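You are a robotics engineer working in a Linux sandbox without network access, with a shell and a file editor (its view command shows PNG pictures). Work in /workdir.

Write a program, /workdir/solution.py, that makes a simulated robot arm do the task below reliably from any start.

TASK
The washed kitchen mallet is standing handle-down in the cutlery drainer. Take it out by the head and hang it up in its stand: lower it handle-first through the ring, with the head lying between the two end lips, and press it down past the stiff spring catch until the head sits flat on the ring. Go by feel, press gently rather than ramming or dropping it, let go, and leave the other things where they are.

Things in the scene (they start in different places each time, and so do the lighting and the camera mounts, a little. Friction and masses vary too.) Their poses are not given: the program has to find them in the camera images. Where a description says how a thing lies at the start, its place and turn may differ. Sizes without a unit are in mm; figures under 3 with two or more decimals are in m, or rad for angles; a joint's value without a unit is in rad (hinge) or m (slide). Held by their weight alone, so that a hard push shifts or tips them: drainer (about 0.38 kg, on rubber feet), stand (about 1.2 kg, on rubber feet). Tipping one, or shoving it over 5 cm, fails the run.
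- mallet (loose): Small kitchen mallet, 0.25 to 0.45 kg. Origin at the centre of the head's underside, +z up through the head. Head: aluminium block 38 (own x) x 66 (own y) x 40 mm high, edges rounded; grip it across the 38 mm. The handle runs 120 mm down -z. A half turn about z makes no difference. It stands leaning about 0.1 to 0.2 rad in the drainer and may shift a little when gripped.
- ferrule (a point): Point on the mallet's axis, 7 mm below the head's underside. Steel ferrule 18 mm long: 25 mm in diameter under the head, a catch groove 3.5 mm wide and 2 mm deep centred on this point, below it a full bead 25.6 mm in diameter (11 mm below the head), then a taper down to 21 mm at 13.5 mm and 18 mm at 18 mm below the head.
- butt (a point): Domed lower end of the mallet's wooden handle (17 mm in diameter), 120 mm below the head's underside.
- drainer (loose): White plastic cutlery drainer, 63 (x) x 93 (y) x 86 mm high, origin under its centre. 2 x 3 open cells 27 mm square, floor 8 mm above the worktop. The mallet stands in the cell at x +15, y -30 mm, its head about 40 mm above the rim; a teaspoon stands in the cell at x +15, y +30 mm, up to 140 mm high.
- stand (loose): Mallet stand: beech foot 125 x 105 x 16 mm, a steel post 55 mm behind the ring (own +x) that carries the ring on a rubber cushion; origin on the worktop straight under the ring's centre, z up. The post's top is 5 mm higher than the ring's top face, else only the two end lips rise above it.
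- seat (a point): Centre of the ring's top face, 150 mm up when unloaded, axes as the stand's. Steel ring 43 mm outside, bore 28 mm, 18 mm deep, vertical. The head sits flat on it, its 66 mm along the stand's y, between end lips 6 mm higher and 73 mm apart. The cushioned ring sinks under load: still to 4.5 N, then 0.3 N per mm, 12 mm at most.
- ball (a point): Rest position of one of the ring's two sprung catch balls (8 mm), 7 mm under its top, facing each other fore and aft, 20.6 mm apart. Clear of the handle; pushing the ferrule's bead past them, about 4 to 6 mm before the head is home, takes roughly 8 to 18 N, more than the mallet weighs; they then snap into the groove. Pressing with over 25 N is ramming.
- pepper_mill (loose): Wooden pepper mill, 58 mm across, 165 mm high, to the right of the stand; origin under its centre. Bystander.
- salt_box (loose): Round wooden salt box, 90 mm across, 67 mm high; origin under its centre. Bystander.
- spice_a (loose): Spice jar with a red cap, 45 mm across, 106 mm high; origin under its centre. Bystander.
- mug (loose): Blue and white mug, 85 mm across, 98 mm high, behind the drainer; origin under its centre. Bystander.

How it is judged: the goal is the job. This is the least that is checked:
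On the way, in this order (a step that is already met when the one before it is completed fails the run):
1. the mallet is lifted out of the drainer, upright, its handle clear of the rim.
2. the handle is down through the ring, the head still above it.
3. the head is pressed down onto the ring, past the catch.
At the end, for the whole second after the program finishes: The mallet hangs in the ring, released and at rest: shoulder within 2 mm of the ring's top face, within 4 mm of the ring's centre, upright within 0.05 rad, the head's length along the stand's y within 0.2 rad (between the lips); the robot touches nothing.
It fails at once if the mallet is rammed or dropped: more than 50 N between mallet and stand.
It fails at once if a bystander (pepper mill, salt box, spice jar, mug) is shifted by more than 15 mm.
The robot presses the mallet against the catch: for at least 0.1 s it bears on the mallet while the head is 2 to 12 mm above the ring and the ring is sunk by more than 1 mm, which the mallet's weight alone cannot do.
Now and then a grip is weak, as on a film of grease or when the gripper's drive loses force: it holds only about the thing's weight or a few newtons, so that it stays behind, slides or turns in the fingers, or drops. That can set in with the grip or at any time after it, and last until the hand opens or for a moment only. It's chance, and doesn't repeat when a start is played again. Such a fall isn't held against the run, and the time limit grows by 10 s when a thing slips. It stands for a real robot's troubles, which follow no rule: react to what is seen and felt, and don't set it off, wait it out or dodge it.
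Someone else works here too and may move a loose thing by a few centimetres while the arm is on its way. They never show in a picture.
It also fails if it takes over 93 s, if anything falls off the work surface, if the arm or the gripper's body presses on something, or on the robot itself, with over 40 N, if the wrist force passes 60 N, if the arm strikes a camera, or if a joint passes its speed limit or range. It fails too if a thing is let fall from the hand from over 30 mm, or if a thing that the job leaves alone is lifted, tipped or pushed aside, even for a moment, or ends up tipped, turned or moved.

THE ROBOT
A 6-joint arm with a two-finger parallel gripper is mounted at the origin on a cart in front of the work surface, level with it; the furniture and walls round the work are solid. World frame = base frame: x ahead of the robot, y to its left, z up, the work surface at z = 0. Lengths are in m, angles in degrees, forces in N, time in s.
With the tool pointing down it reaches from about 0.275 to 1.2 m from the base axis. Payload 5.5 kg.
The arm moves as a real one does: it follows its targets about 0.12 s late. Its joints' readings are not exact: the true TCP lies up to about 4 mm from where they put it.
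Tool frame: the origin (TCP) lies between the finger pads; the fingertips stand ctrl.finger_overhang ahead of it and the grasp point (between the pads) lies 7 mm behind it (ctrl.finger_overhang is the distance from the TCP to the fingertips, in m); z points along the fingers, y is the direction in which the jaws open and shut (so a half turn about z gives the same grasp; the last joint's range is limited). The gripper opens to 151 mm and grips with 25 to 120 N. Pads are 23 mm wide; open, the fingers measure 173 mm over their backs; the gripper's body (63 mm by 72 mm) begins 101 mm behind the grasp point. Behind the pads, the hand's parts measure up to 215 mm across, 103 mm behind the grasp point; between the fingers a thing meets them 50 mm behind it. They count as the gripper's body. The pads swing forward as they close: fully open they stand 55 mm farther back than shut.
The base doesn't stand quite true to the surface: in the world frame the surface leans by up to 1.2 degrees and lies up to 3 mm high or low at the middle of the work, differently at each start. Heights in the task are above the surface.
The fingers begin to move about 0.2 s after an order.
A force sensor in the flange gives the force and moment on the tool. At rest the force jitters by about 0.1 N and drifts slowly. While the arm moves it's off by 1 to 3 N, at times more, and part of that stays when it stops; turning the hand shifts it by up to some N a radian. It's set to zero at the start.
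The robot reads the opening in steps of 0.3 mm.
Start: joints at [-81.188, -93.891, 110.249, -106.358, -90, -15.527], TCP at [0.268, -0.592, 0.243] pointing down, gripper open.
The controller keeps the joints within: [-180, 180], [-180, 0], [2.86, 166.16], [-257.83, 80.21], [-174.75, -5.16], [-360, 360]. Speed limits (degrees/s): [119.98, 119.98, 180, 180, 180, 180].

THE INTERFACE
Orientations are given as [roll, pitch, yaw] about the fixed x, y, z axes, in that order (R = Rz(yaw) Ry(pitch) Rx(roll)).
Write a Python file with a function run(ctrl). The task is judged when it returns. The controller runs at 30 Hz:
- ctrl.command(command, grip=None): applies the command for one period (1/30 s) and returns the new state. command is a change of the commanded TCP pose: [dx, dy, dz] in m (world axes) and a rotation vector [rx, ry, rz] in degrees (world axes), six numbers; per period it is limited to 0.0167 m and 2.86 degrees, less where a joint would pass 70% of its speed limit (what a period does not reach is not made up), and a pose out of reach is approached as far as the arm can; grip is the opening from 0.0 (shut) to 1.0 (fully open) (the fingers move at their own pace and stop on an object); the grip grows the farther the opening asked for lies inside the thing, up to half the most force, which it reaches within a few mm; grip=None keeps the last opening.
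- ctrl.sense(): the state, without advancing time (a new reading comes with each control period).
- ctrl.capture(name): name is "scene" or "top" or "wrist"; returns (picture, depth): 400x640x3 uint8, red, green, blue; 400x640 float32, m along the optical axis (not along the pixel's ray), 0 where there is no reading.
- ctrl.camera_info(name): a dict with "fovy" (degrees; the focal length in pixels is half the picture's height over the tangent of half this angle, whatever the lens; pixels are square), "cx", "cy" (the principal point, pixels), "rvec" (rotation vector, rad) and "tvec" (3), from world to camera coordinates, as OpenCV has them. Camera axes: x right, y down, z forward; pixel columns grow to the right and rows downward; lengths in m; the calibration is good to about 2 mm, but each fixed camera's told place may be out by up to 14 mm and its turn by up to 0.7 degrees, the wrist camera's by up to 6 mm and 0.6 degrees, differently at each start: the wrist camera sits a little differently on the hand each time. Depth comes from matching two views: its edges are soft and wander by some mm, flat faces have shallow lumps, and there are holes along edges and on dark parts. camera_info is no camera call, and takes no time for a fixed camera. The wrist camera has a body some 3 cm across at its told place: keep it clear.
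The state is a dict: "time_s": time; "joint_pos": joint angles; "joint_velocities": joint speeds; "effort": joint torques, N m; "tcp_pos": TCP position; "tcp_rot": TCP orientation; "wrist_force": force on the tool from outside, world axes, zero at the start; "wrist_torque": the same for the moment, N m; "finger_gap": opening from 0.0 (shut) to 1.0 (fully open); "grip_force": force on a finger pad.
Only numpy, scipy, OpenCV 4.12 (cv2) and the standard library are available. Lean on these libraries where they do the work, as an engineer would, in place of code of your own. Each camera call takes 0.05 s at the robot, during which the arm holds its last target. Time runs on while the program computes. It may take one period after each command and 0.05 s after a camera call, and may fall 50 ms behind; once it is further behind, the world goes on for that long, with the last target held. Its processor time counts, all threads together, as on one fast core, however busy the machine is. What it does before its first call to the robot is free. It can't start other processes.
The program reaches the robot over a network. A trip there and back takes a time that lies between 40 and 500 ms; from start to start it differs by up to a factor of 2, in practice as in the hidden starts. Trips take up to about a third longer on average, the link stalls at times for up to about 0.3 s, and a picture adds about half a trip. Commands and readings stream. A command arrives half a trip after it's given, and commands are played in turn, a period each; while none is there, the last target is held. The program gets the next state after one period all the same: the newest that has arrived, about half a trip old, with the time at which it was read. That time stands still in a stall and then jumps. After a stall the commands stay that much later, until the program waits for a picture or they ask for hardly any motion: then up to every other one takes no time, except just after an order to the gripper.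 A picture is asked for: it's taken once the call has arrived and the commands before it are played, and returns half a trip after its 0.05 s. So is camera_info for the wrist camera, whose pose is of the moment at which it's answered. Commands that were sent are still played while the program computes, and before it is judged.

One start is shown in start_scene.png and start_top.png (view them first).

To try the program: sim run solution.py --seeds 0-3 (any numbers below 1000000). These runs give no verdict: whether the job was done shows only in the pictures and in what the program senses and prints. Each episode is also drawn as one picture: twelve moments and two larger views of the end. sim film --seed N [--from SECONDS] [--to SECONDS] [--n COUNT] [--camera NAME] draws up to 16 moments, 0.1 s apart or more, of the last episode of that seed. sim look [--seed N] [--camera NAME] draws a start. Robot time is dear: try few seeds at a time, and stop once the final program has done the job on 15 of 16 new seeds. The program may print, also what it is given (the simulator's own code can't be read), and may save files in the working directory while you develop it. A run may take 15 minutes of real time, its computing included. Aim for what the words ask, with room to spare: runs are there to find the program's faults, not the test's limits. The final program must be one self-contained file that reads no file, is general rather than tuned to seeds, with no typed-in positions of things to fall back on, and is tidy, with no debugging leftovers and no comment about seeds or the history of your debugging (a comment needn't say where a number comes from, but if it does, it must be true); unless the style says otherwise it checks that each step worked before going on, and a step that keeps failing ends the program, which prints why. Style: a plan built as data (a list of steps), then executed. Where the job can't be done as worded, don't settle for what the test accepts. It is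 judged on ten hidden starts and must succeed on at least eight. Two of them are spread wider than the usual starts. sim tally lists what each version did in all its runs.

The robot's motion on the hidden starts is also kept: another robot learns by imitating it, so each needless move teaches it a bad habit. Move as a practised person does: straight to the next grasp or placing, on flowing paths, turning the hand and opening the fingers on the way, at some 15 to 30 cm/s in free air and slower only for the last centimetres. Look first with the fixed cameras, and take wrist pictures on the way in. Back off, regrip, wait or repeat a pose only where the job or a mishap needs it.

View /workdir/start_scene.png

View /workdir/start_top.png

```bash
cd /workdir; ls -la; sim --help; nproc; python3 -c "import numpy, scipy, cv2; print(numpy.__version__, scipy.__version__, cv2.__version__)"; python3 -c "import matplotlib"
```

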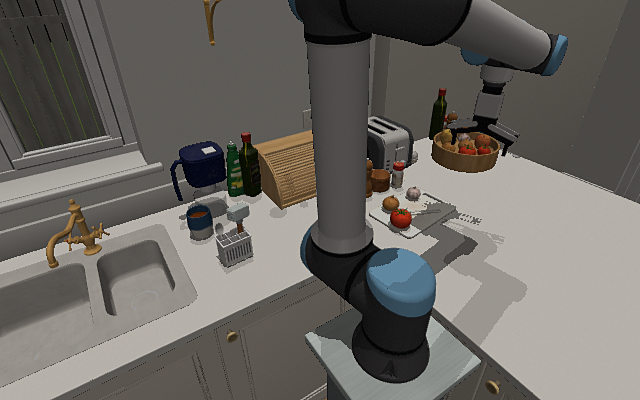

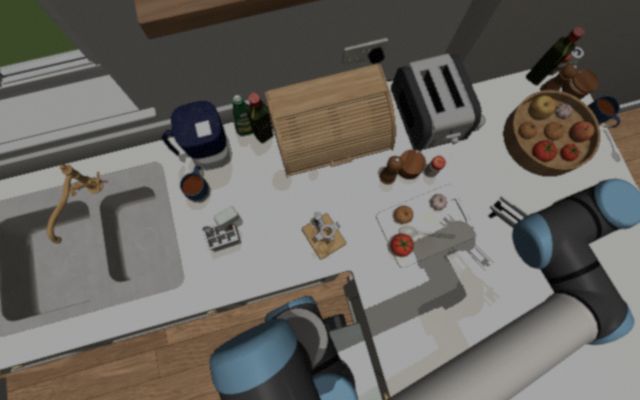

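```text
total 688
drwxr-xr-x  3 agent agent   4096 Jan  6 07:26 .
drwxr-xr-x 23 root  root    4096 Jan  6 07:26 ..
drwxr-xr-x  2 agent agent   4096 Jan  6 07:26 pics
-rw-r--r--  1 agent agent 352817 Jan  1  1970 start_scene.png
-rw-r--r--  1 agent agent 333972 Jan  1  1970 start_top.png
usage: sim [-h] {run,look,film,tally} ...

positional arguments:
  {run,look,film,tally}

options:
  -h, --help            show this help message and exit
4
2.3.5 1.16.1 4.12.0
Traceback (most recent call last):
  File "<string>", line 1, in <module>
    import matplotlib
ModuleNotFoundError: No module named 'matplotlib'
```

```bash
cd /workdir; sim run --help; sim look --help; sim film --help; sim tally --help; ls pics; sim look --seed 1; sim look --seed 1 --camera wrist; ls pics
```

```text
usage: sim run [-h] [--seeds SEEDS] [--film] program

positional arguments:
  program

options:
  -h, --help     show this help message and exit
  --seeds SEEDS
  --film
usage: sim look [-h] [--seed SEED] [--camera CAMERA]

options:
  -h, --help       show this help message and exit
  --seed SEED
  --camera CAMERA
usage: sim film [-h] [--seed SEED] [--from START] [--to STOP] [--n N]
                [--camera CAMERA]

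options:
  -h, --help       show this help message and exit
  --seed SEED
  --from START
  --to STOP
  --n N
  --camera CAMERA
usage: sim tally [-h] [program]

positional arguments:
  program

options:
  -h, --help  show this help message and exit
picture: /workdir/pics/look_1.png
picture: /workdir/pics/look_2.png
look_1.png
look_2.png
```

View /workdir/pics/look_1.png

View /workdir/pics/look_2.png

```bash
cd /workdir; mkdir -p data; cat > probe.py <<'E'
import numpy as np, pickle, time, os
def run(ctrl):
    s=ctrl.sense(); print(s, ctrl.finger_overhang, [a for a in dir(ctrl) if not a.startswith('_')])
    d={'s':s}
    for n in ('top','scene','wrist'):
        im,dp=ctrl.capture(n); ci=ctrl.camera_info(n); d[n]=(im,dp,ci); print(n,ci,ctrl.sense()['time_s'])
    k=len([f for f in os.listdir('data') if f.startswith('p')])
    pickle.dump(d,open('data/p%d_%d.pkl'%(k,time.time()*1000%100000),'wb'))
E
sim run probe.py --seeds 0-5; ls data
```

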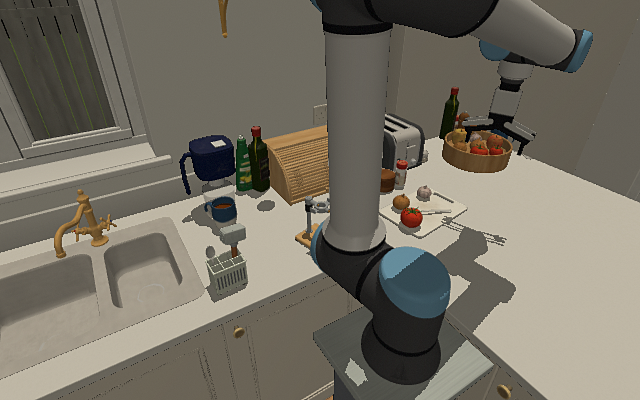

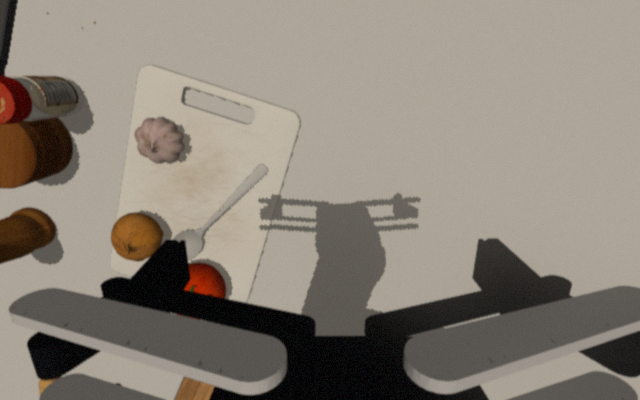

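```text
seed 0: ran (2.2 s)
  peaks (forces smoothed over 0.04 s; joint_speed as a share of its limit): {'wrist_N': 0.04, 'joint_speed': 0.0}
  printed:
    {'time_s': 0.0, 'joint_pos': array([ -81.1890525 ,  -93.89110293,  110.25032479, -106.35782325,
            -90.00022513,  -15.52957723]), 'joint_velocities': array([ 0.02038606, -0.01178951, -0.09712681,  0.03252627, -0.09192706,
           -0.00533153]), 'effort': array([-3.99629773e-01, -3.92784708e+01, -4.74240878e+01, -4.59029810e+00,
           -1.23232059e-02,  8.11216920e-03]), 'tcp_pos': array([ 0.26787459, -0.59223224,  0.24299492]), 'tcp_rot': array([-1.79999842e+02,  1.40783258e-03, -6.56594753e+01]), 'wrist_force': array([0., 0., 0.]), 'wrist_torque': array([-4.01364811e-05, -5.64733112e-04,  3.41612933e-04]), 'grip_force': 0.0, 'finger_gap': 1.0003315649867375} 0.011 ['PlanningError', 'camera_info', 'capture', 'command', 'finger_overhang', 'sense']
    top {'fovy': 51.86594357790617, 'cx': 312.0510997447439, 'cy': 194.2361044662656, 'rvec': array([ 1.67474979, -2.44034182,  0.33363575]), 'tvec': array([0.09986595, 0.58518166, 1.26874983])} 0.175
    scene {'fovy': 56.44996064330964, 'cx': 315.42804237658896, 'cy': 190.62296266521548, 'rvec': array([ 1.11588346, -2.13196427,  1.13129908]), 'tvec': array([0.17486807, 0.37072199, 0.91949743])} 0.4167
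    wrist {'fovy': 58.4492353696724, 'cx': 317.45043113080163, 'cy': 199.1453874268625, 'rvec': array([-0.63565015,  2.96154786,  0.50094324]), 'tvec': array([0.01189598, 0.54788587, 0.6734954 ])} 0.8417
seed 1: ran (2.02 s)
  peaks (forces smoothed over 0.04 s; joint_speed as a share of its limit): {'wrist_N': 0.03, 'joint_speed': 0.0}
  printed:
    {'time_s': 0.0, 'joint_pos': array([ -81.18792565,  -93.89006588,  110.248735  , -106.35891449,
            -89.99991747,  -15.52659104]), 'joint_velocities': array([-0.00047498,  0.01718441, -0.01757707, -0.04011539,  0.11620122,
            0.0317979 ]), 'effort': array([ 6.54194541e-01, -4.01023881e+01, -4.72606198e+01, -4.55679127e+00,
            6.65626321e-02,  1.91873820e-02]), 'tcp_pos': array([ 0.26789195, -0.59225015,  0.2430044 ]), 'tcp_rot': array([-1.79999986e+02, -2.58508082e-04, -6.56613346e+01]), 'wrist_force': array([0., 0., 0.]), 'wrist_torque': array([0.00654558, 0.00436347, 0.00246645]), 'grip_force': 0.0, 'finger_gap': 1.0003315649867375} 0.011 ['PlanningError', 'camera_info', 'capture', 'command', 'finger_overhang', 'sense']
    top {'fovy': 51.86594357790617, 'cx': 312.0510997447439, 'cy': 194.2361044662656, 'rvec': array([ 1.59522506, -2.53166297,  0.30918159]), 'tvec': array([0.12379101, 0.54114272, 1.27758639])} 0.15
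    scene {'fovy': 56.44996064330964, 'cx': 315.42804237658896, 'cy': 190.62296266521548, 'rvec': array([ 1.18324199, -2.10335371,  1.14329079]), 'tvec': array([0.2112547 , 0.38631912, 0.90722879])} 0.3667
    wrist {'fovy': 58.4492353696724, 'cx': 317.45043113080163, 'cy': 199.1453874268625, 'rvec': array([-0.63564984,  2.96154787,  0.50094345]), 'tvec': array([0.01189364, 0.54788527, 0.67349644])} 0.675
seed 2: ran (2.27 s)
  peaks (forces smoothed over 0.04 s; joint_speed as a share of its limit): {'wrist_N': 0.05, 'joint_speed': 0.0}
  printed:
    {'time_s': 0.0, 'joint_pos': array([ -81.18639643,  -93.8900278 ,  110.24947057, -106.35791519,
            -90.00113879,  -15.5256839 ]), 'joint_velocities': array([-0.04057798, -0.02541288,  0.01638619,  0.03719656, -0.0152481 ,
           -0.02669672]), 'effort': array([-6.43416939e-01, -3.91451996e+01, -4.74548985e+01, -4.59717994e+00,
           -2.37366280e-02, -1.48720581e-02]), 'tcp_pos': array([ 0.26789745, -0.59223064,  0.24299332]), 'tcp_rot': array([ 1.79999312e+02,  1.77665961e-03, -6.56607125e+01]), 'wrist_force': array([0., 0., 0.]), 'wrist_torque': array([-0.00010048,  0.00095093,  0.00071709]), 'grip_force': 0.0, 'finger_gap': 1.0003315649867375} 0.011 ['PlanningError', 'camera_info', 'capture', 'command', 'finger_overhang', 'sense']
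    top {'fovy': 51.86594357790617, 'cx': 312.0510997447439, 'cy': 194.2361044662656, 'rvec': array([ 1.63736082, -2.4538784 ,  0.31684714]), 'tvec': array([0.10161292, 0.57435371, 1.29417165])} 0.2583
    scene {'fovy': 56.44996064330964, 'cx': 315.42804237658896, 'cy': 190.62296266521548, 'rvec': array([ 1.15871978, -2.1075218 ,  1.13330913]), 'tvec': array([0.17617096, 0.36757579, 0.92271928])} 0.4833
    wrist {'fovy': 58.4492353696724, 'cx': 317.45043113080163, 'cy': 199.1453874268625, 'rvec': array([-0.63565003,  2.96154779,  0.50094323]), 'tvec': array([0.01189183, 0.54788514, 0.67349704])} 0.9
seed 3: ran (1.97 s)
  peaks (forces smoothed over 0.04 s; joint_speed as a share of its limit): {'wrist_N': 0.07, 'joint_speed': 0.0}
  printed:
    {'time_s': 0.0, 'joint_pos': array([ -81.18750068,  -93.89023339,  110.2483374 , -106.35802688,
            -89.99839969,  -15.52718803]), 'joint_velocities': array([-0.01663881,  0.02538479,  0.03367216, -0.01431376,  0.06199451,
           -0.02799043]), 'effort': array([-9.00836048e-01, -4.00471329e+01, -4.72923250e+01, -4.54092690e+00,
           -6.06717719e-02, -2.93993160e-03]), 'tcp_pos': array([ 0.26790615, -0.59224422,  0.24300901]), 'tcp_rot': array([-1.79998437e+02, -3.54078761e-04, -6.56603127e+01]), 'wrist_force': array([0., 0., 0.]), 'wrist_torque': array([-0.00515297,  0.0008071 ,  0.00392824]), 'grip_force': 0.0, 'finger_gap': 1.0003315649867375} 0.011 ['PlanningError', 'camera_info', 'capture', 'command', 'finger_overhang', 'sense']
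    top {'fovy': 51.86594357790617, 'cx': 312.0510997447439, 'cy': 194.2361044662656, 'rvec': array([ 1.67075647, -2.4397962 ,  0.34090972]), 'tvec': array([0.07712353, 0.57029804, 1.27986501])} 0.15
    scene {'fovy': 56.44996064330964, 'cx': 315.42804237658896, 'cy': 190.62296266521548, 'rvec': array([ 1.1871083 , -2.06701201,  1.16984534]), 'tvec': array([0.18627662, 0.37984272, 0.9110329 ])} 0.3417
    wrist {'fovy': 58.4492353696724, 'cx': 317.45043113080163, 'cy': 199.1453874268625, 'rvec': array([-0.63565011,  2.96154805,  0.50094323]), 'tvec': array([0.01189495, 0.54788507, 0.6734958 ])} 0.625
seed 4: ran (2.19 s)
  peaks (forces smoothed over 0.04 s; joint_speed as a share of its limit): {'wrist_N': 0.07, 'joint_speed': 0.0}
  printed:
    {'time_s': 0.0, 'joint_pos': array([ -81.18765502,  -93.89002004,  110.24915381, -106.35713849,
            -89.99967655,  -15.52726564]), 'joint_velocities': array([ 0.00223225,  0.02238427, -0.04288106,  0.00061942, -0.05026099,
            0.00334128]), 'effort': array([ 5.76305511e-01, -4.03996067e+01, -4.72311410e+01, -4.54275649e+00,
            1.36304805e-02, -1.11851897e-02]), 'tcp_pos': array([ 0.26789391, -0.5922328 ,  0.2429953 ]), 'tcp_rot': array([-1.79999154e+02,  1.83588040e-03, -6.56603894e+01]), 'wrist_force': array([0., 0., 0.]), 'wrist_torque': array([ 0.0009141 , -0.00170966,  0.00800039]), 'grip_force': 0.0, 'finger_gap': 1.0003315649867375} 0.011 ['PlanningError', 'camera_info', 'capture', 'command', 'finger_overhang', 'sense']
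    top {'fovy': 51.86594357790617, 'cx': 312.0510997447439, 'cy': 194.2361044662656, 'rvec': array([ 1.61939753, -2.4922884 ,  0.34663832]), 'tvec': array([0.1112955 , 0.57910319, 1.25525562])} 0.1833
    scene {'fovy': 56.44996064330964, 'cx': 315.42804237658896, 'cy': 190.62296266521548, 'rvec': array([ 1.19108422, -2.1221535 ,  1.15313654]), 'tvec': array([0.19196409, 0.39213788, 0.94223229])} 0.4333
    wrist {'fovy': 58.4492353696724, 'cx': 317.45043113080163, 'cy': 199.1453874268625, 'rvec': array([-0.63564999,  2.961548  ,  0.50094325]), 'tvec': array([0.01189317, 0.54788564, 0.67349652])} 0.8333
seed 5: ran (2.17 s)
  peaks (forces smoothed over 0.04 s; joint_speed as a share of its limit): {'wrist_N': 0.03, 'joint_speed': 0.0}
  printed:
    {'time_s': 0.0, 'joint_pos': array([ -81.18741413,  -93.89121454,  110.24885725, -106.35975752,
            -89.99946273,  -15.52868533]), 'joint_velocities': array([ 0.01858453,  0.03877063, -0.02523219, -0.04537374,  0.00130872,
            0.00793944]), 'effort': array([-6.41949669e-01, -3.88743034e+01, -4.75383515e+01, -4.59148552e+00,
           -3.70728472e-02,  9.59438933e-03]), 'tcp_pos': array([ 0.26790079, -0.59225055,  0.2430173 ]), 'tcp_rot': array([ 1.79999951e+02, -2.18145646e-03, -6.56587288e+01]), 'wrist_force': array([0., 0., 0.]), 'wrist_torque': array([-0.00769951, -0.002708  , -0.00065688]), 'grip_force': 0.0, 'finger_gap': 1.0003315649867375} 0.011 ['PlanningError', 'camera_info', 'capture', 'command', 'finger_overhang', 'sense']
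    top {'fovy': 51.86594357790617, 'cx': 312.0510997447439, 'cy': 194.2361044662656, 'rvec': array([ 1.64484938, -2.4472731 ,  0.33246504]), 'tvec': array([0.09021057, 0.57574964, 1.28151832])} 0.1167
    scene {'fovy': 56.44996064330964, 'cx': 315.42804237658896, 'cy': 190.62296266521548, 'rvec': array([ 1.14877057, -2.0806102 ,  1.15401777]), 'tvec': array([0.21307748, 0.39789524, 0.90768233])} 0.5
    wrist {'fovy': 58.4492353696724, 'cx': 317.45043113080163, 'cy': 199.1453874268625, 'rvec': array([-0.63565011,  2.96154795,  0.50094329]), 'tvec': array([0.0118935 , 0.54788533, 0.67349635])} 0.8167
6 run
p0_31736.pkl
p1_33207.pkl
p2_33850.pkl
p3_34218.pkl
p4_45326.pkl
p5_45944.pkl
```

```bash
cd /workdir; ls data pics; cat > ana.py <<'E'
import numpy as np, pickle, glob, cv2
from scipy.spatial.transform import Rotation as R
def cloud(dp,ci):
    f=200/np.tan(np.radians(ci['fovy'])/2)
    v,u=np.mgrid[:400,:640]
    P=np.stack([(u-ci['cx'])/f*dp,(v-ci['cy'])/f*dp,dp],-1)
    Rm=R.from_rotvec(ci['rvec']).as_matrix()
    return (P-ci['tvec'])@Rm
def hmap(P,im,ok,x0=0.1,x1=0.9,y0=-0.5,y1=0.5,res=0.002,zmax=.2):
    P=P[ok];c=im[ok]
    o=np.argsort(P[:,2]);P=P[o];c=c[o]
    H,W=int((x1-x0)/res),int((y1-y0)/res)
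    i=((x1-P[:,0])/res).astype(int);j=((y1-P[:,1])/res).astype(int)
    k=(i>=0)&(i<H)&(j>=0)&(j<W)&(P[:,2]<.35)
    a=np.zeros((H,W,3),np.uint8);b=a.copy()
    col=cv2.applyColorMap(np.clip((P[:,2]+.02)/zmax*255,0,255).astype(np.uint8)[:,None],cv2.COLORMAP_TURBO)[:,0]
    for di in (0,1):
      for dj in (0,1):
        a[np.minimum(i[k]+di,H-1),np.minimum(j[k]+dj,W-1)]=c[k][:,::-1];b[np.minimum(i[k]+di,H-1),np.minimum(j[k]+dj,W-1)]=col[k]
    return a,b
if __name__=='__main__':
  rows=[]
  for f in sorted(glob.glob('data/p*.pkl')):
    d=pickle.load(open(f,'rb'))
    for n in ('top','scene','wrist'):
        ci=d[n][2];Rm=R.from_rotvec(ci['rvec']).as_matrix();c=-Rm.T@ci['tvec']
        if n=='wrist':
            T=R.from_euler('xyz',d['s']['tcp_rot'],degrees=True).as_matrix()
            print('in tool',T.T@(c-d['s']['tcp_pos']),'\n',(T.T@Rm.T).round(4))
        else: print(n,c.round(3),Rm[2].round(2))
    im,dp,ci=d['top'];a,b=hmap(cloud(dp,ci),im,dp>0)
    im,dp,ci=d['scene'];a2,b2=hmap(cloud(dp,ci),im,dp>0)
    rows.append(np.hstack([a,b,b2]))
  cv2.imwrite('pics/a.png',np.vstack(rows[:3]));cv2.imwrite('pics/b.png',np.vstack(rows[3:]))
E
python3 ana.py
```

View /workdir/pics/a.png

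View /workdir/pics/b.png

```text
data:
p0_31736.pkl
p1_33207.pkl
p2_33850.pkl
p3_34218.pkl
p4_45326.pkl
p5_45944.pkl

pics:
look_1.png
look_2.png
top [0.245 0.015 1.371] [ 0.22 -0.1  -0.97]
scene [-0.36   0.468  0.818] [ 0.72 -0.44 -0.54]
in tool [ 0.08904772 -0.01126895 -0.21259386] 
 [[-1.700e-03 -9.443e-01 -3.292e-01]
 [ 1.000e+00 -2.100e-03  8.000e-04]
 [-1.400e-03 -3.292e-01  9.443e-01]]
top [ 0.203 -0.006  1.389] [ 0.26 -0.09 -0.96]
scene [-0.404  0.461  0.796] [ 0.73 -0.44 -0.52]
in tool [ 0.08904732 -0.01125906 -0.21258841] 
 [[-1.700e-03 -9.443e-01 -3.292e-01]
 [ 1.000e+00 -2.100e-03  8.000e-04]
 [-1.400e-03 -3.292e-01  9.443e-01]]
top [0.233 0.006 1.381] [ 0.26 -0.09 -0.96]
scene [-0.393  0.437  0.817] [ 0.71 -0.45 -0.54]
in tool [ 0.08906552 -0.0112775  -0.21260484] 
 [[-1.700e-03 -9.443e-01 -3.291e-01]
 [ 1.000e+00 -2.100e-03  7.000e-04]
 [-1.400e-03 -3.291e-01  9.443e-01]]
top [ 0.211 -0.017  1.404] [ 0.26 -0.08 -0.96]
scene [-0.403  0.441  0.813] [ 0.72 -0.43 -0.54]
in tool [ 0.08905581 -0.01125066 -0.21260895] 
 [[-1.700e-03 -9.443e-01 -3.291e-01]
 [ 1.000e+00 -2.100e-03  7.000e-04]
 [-1.400e-03 -3.291e-01  9.443e-01]]
top [0.242 0.015 1.365] [ 0.25 -0.11 -0.96]
scene [-0.373  0.477  0.844] [ 0.7  -0.45 -0.55]
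in tool [ 0.08905543 -0.01126117 -0.21260614] 
 [[-1.700e-03 -9.443e-01 -3.291e-01]
 [ 1.000e+00 -2.100e-03  8.000e-04]
 [-1.400e-03 -3.291e-01  9.443e-01]]
top [ 0.204 -0.015  1.393] [ 0.27 -0.09 -0.96]
scene [-0.382  0.465  0.816] [ 0.73 -0.44 -0.52]
in tool [ 0.08905132 -0.01125671 -0.21257799] 
 [[-1.700e-03 -9.443e-01 -3.292e-01]
 [ 1.000e+00 -2.100e-03  7.000e-04]
 [-1.400e-03 -3.292e-01  9.443e-01]]
```

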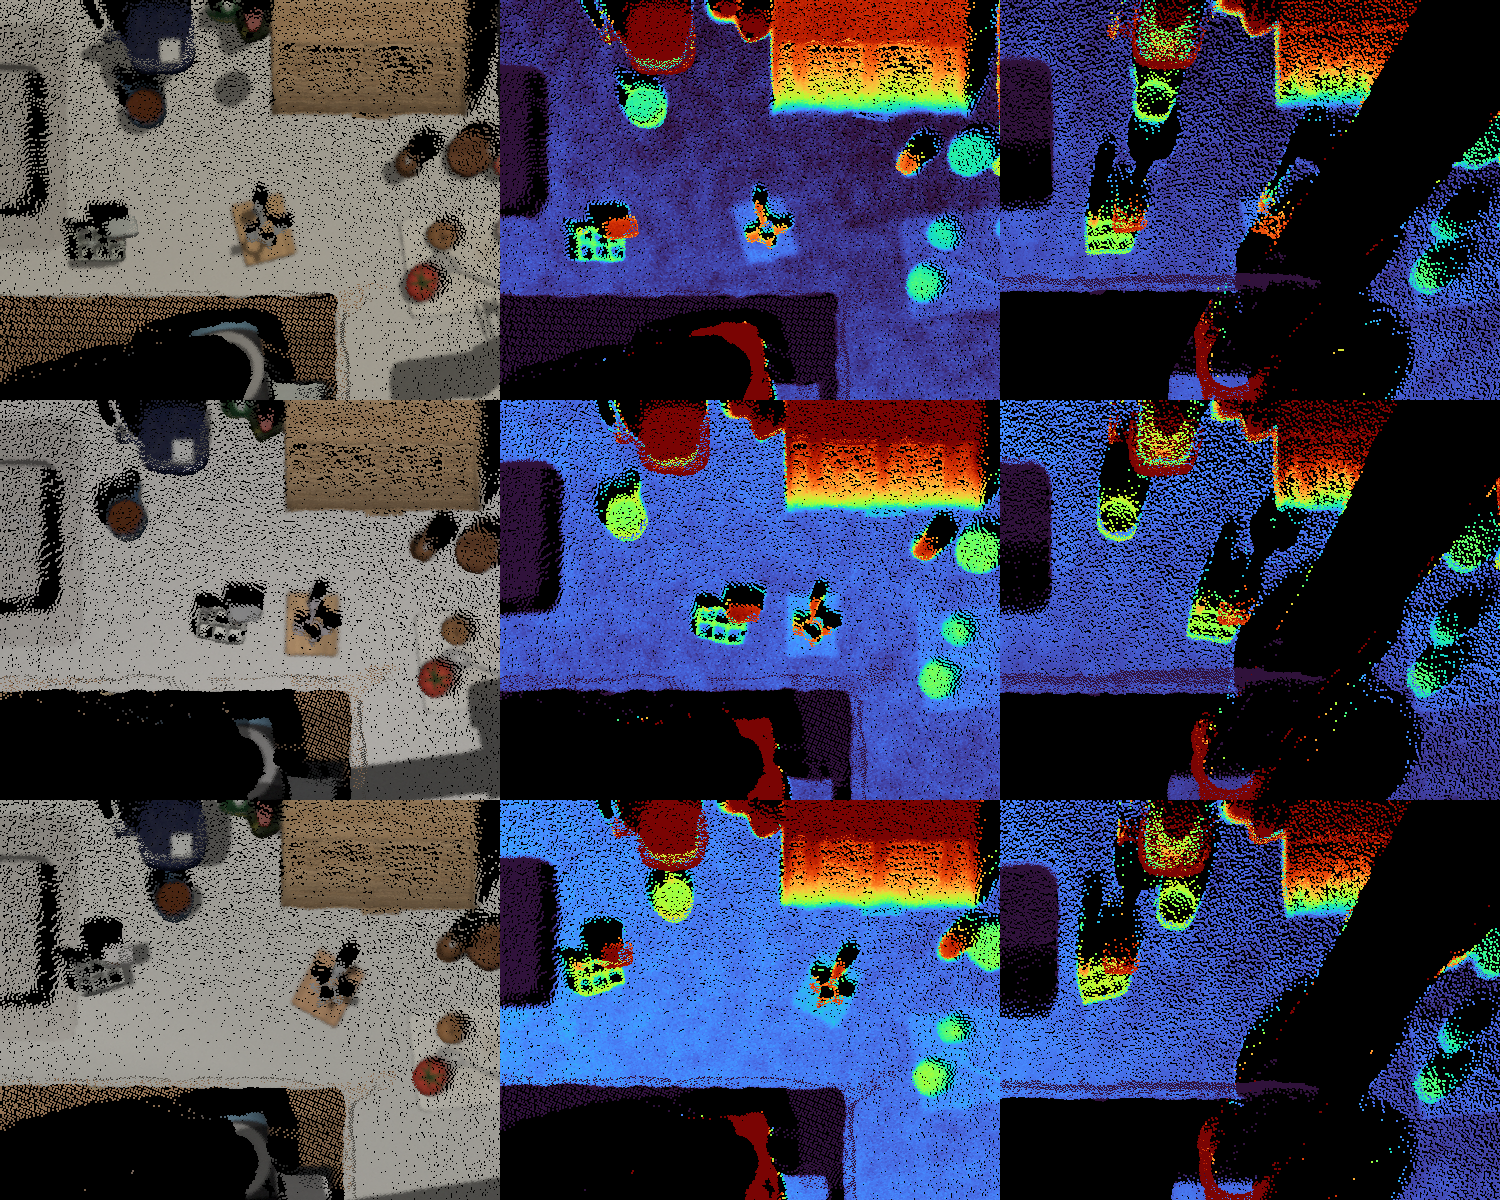

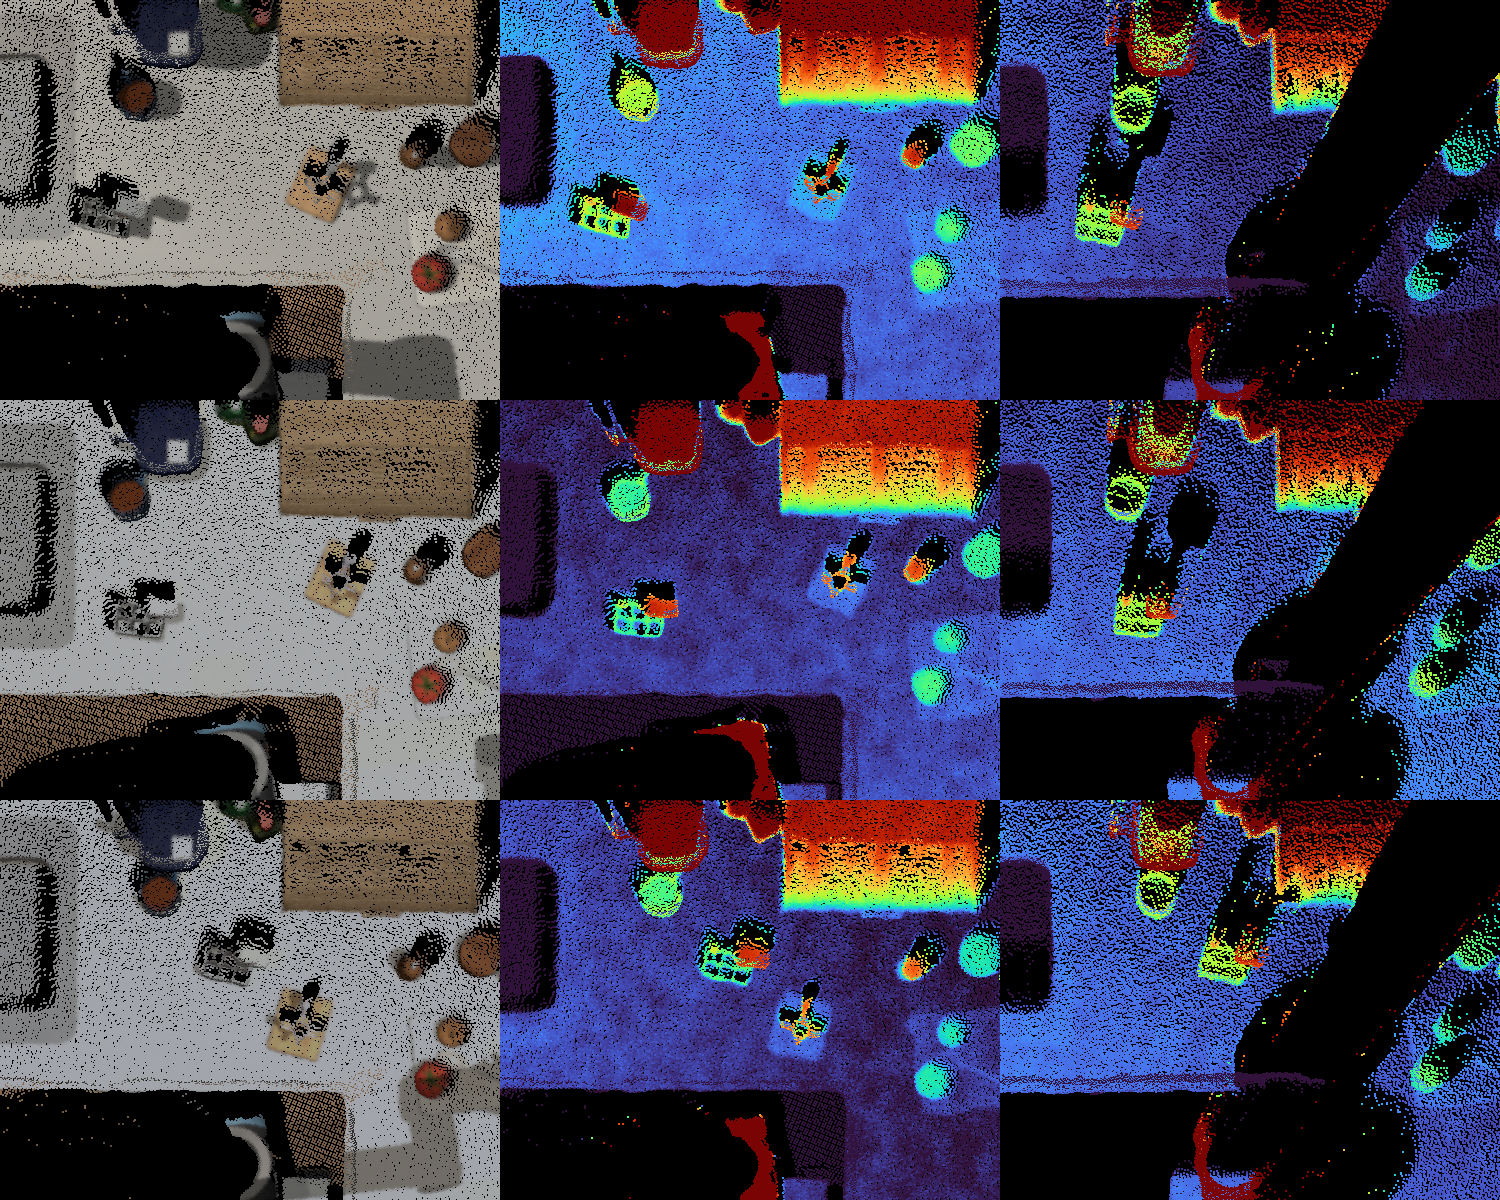

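```bash
cd /workdir; cat > top.py <<'E'
from ana import *
from scipy import ndimage as ni
def plane(P):
    Q=P[(abs(P[:,2])<.04)][::7]
    A=np.c_[Q[:,:2],np.ones(len(Q))];k=np.ones(len(Q),bool)
    for t in (.02,.01,.006,.004,.004):
        c=np.linalg.lstsq(A[k],Q[k,2],rcond=None)[0];k=abs(A@c-Q[:,2])<t
    return c
for f in sorted(glob.glob('data/p*.pkl')):
    d=pickle.load(open(f,'rb'));im,dp,ci=d['top'];P=cloud(dp,ci)
    c=plane(P[(dp>0)&(P[...,0]>.3)&(P[...,0]<.9)&(abs(P[...,1])<.5)])
    h=P[...,2]-P[...,:2]@c[:2]-c[2]
    lab,n=ni.label((h>.12)&(dp>0),np.ones((3,3)))
    print(f,c.round(4))
    for i in range(1,n+1):
        m=lab==i
        if 15<m.sum()<900:
            Q=P[m];ce=Q.mean(0);r=np.hypot(*(P[...,:2]-ce[:2]).transpose(2,0,1))
            near=(r<.06)&(dp>0)
            print('  ',m.sum(),ce.round(3),np.percentile(h[m],[50,90]).round(3),np.sqrt(np.linalg.eigvalsh(np.cov(Q[:,:2].T))).round(4),(near&(h>.009)&(h<.024)).sum(),(near&(h>.05)&(h<.1)).sum())
E
python3 top.py
```

```text
data/p0_31736.pkl [-0.0194  0.0082 -0.0013]
   155 [ 0.734 -1.061  0.118] [0.144 0.155] [0.0111 0.0116] 91 321
   155 [ 0.572 -0.31   0.13 ] [0.147 0.157] [0.0106 0.0116] 54 67
   72 [ 0.329 -0.584  0.324] [0.34  0.357] [0.0144 0.0184] 239 0
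   466 [0.748 0.632 0.149] [0.16  0.182] [0.0089 0.0733] 48 82
   70 [ 0.471 -0.019  0.131] [0.144 0.153] [0.0041 0.0143] 299 41
   38 [ 0.441 -0.057  0.126] [0.137 0.147] [0.005  0.0079] 342 33
   70 [ 0.422 -0.016  0.127] [0.139 0.146] [0.0063 0.0156] 436 36
   305 [0.442 0.255 0.151] [0.163 0.169] [0.0116 0.0177] 50 170
   29 [ 0.086 -0.008  0.763] [0.769 0.779] [0.0024 0.0061] 18 4
data/p1_33207.pkl [ 0.0165 -0.0033 -0.0059]
   141 [ 0.739 -1.086  0.149] [0.14 0.15] [0.0107 0.0119] 60 338
   144 [ 0.599 -0.345  0.148] [0.145 0.153] [0.0102 0.0114] 49 93
   523 [0.746 0.604 0.164] [0.16  0.182] [0.0109 0.0756] 18 54
   106 [ 0.465 -0.133  0.14 ] [0.138 0.149] [0.0082 0.0237] 353 48
   240 [0.471 0.015 0.161] [0.162 0.17 ] [0.0098 0.0176] 79 170
   37 [ 0.438 -0.095  0.138] [0.137 0.145] [0.005  0.0068] 369 42
   24 [ 0.417 -0.123  0.134] [0.131 0.144] [0.0051 0.0058] 380 36
data/p2_33850.pkl [-0.0037  0.0111  0.0131]
   149 [ 0.74  -1.078  0.138] [0.141 0.15 ] [0.0111 0.0127] 70 314
   180 [ 0.605 -0.397  0.148] [0.143 0.153] [0.0114 0.0131] 61 176
   91 [ 0.354 -0.611  0.307] [0.333 0.359] [0.0188 0.04  ] 158 6
   196 [ 0.338 -0.569  0.317] [0.338 0.361] [0.0152 0.0349] 376 0
   441 [0.756 0.611 0.175] [0.157 0.18 ] [0.0088 0.0746] 5 31
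   192 [ 0.527 -0.157  0.146] [0.138 0.149] [0.016  0.0267] 458 31
   306 [0.585 0.264 0.172] [0.162 0.167] [0.0129 0.0167] 54 233
data/p3_34218.pkl [0.0071 0.0163 0.0062]
   122 [ 0.747 -1.079  0.131] [0.138 0.149] [0.0101 0.0115] 70 323
   153 [ 0.585 -0.322  0.147] [0.144 0.154] [0.0107 0.0115] 53 73
   29 [ 0.352 -0.585  0.352] [0.352 0.367] [0.0073 0.0133] 180 0
   120 [ 0.537 -0.14   0.144] [0.137 0.148] [0.0112 0.0257] 460 31
   443 [0.761 0.614 0.181] [0.16  0.183] [0.0083 0.0731] 7 45
   24 [ 0.506 -0.162  0.143] [0.137 0.143] [0.0042 0.0055] 400 21
   308 [0.485 0.239 0.17 ] [0.161 0.168] [0.0125 0.0186] 44 187
data/p4_45326.pkl [-0.018  -0.0033 -0.0004]
   155 [ 0.721 -1.075  0.128] [0.139 0.149] [0.01   0.0133] 70 292
   167 [ 0.559 -0.326  0.135] [0.147 0.155] [0.0105 0.0129] 52 75
   43 [0.821 0.274 0.15 ] [0.167 0.195] [0.0034 0.0085] 52 12
   193 [ 0.548 -0.181  0.128] [0.139 0.149] [0.0158 0.0258] 417 30
   182 [ 0.317 -0.554  0.321] [0.34  0.354] [0.0173 0.0224] 371 0
   45 [ 0.317 -0.599  0.321] [0.342 0.353] [0.0117 0.0264] 214 3
   18 [ 0.328 -0.626  0.233] [0.254 0.283] [0.0042 0.0298] 139 5
   517 [0.744 0.617 0.142] [0.158 0.18 ] [0.0104 0.0737] 10 55
   277 [0.482 0.177 0.148] [0.162 0.169] [0.0107 0.0186] 72 191
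data/p5_45944.pkl [-0.0017  0.0163 -0.0096]
   123 [ 0.733 -1.082  0.11 ] [0.14  0.149] [0.0111 0.0113] 68 315
   147 [ 0.561 -0.321  0.128] [0.146 0.155] [0.0103 0.0119] 60 93
   17 [ 0.326 -0.593  0.348] [0.365 0.385] [0.0048 0.0082] 234 0
   425 [0.757 0.609 0.159] [0.16  0.182] [0.0099 0.0742] 14 42
   277 [ 0.584 -0.004  0.147] [0.162 0.168] [0.0131 0.0176] 57 188
   163 [ 0.452 -0.101  0.125] [0.137 0.148] [0.0179 0.0235] 490 69
```

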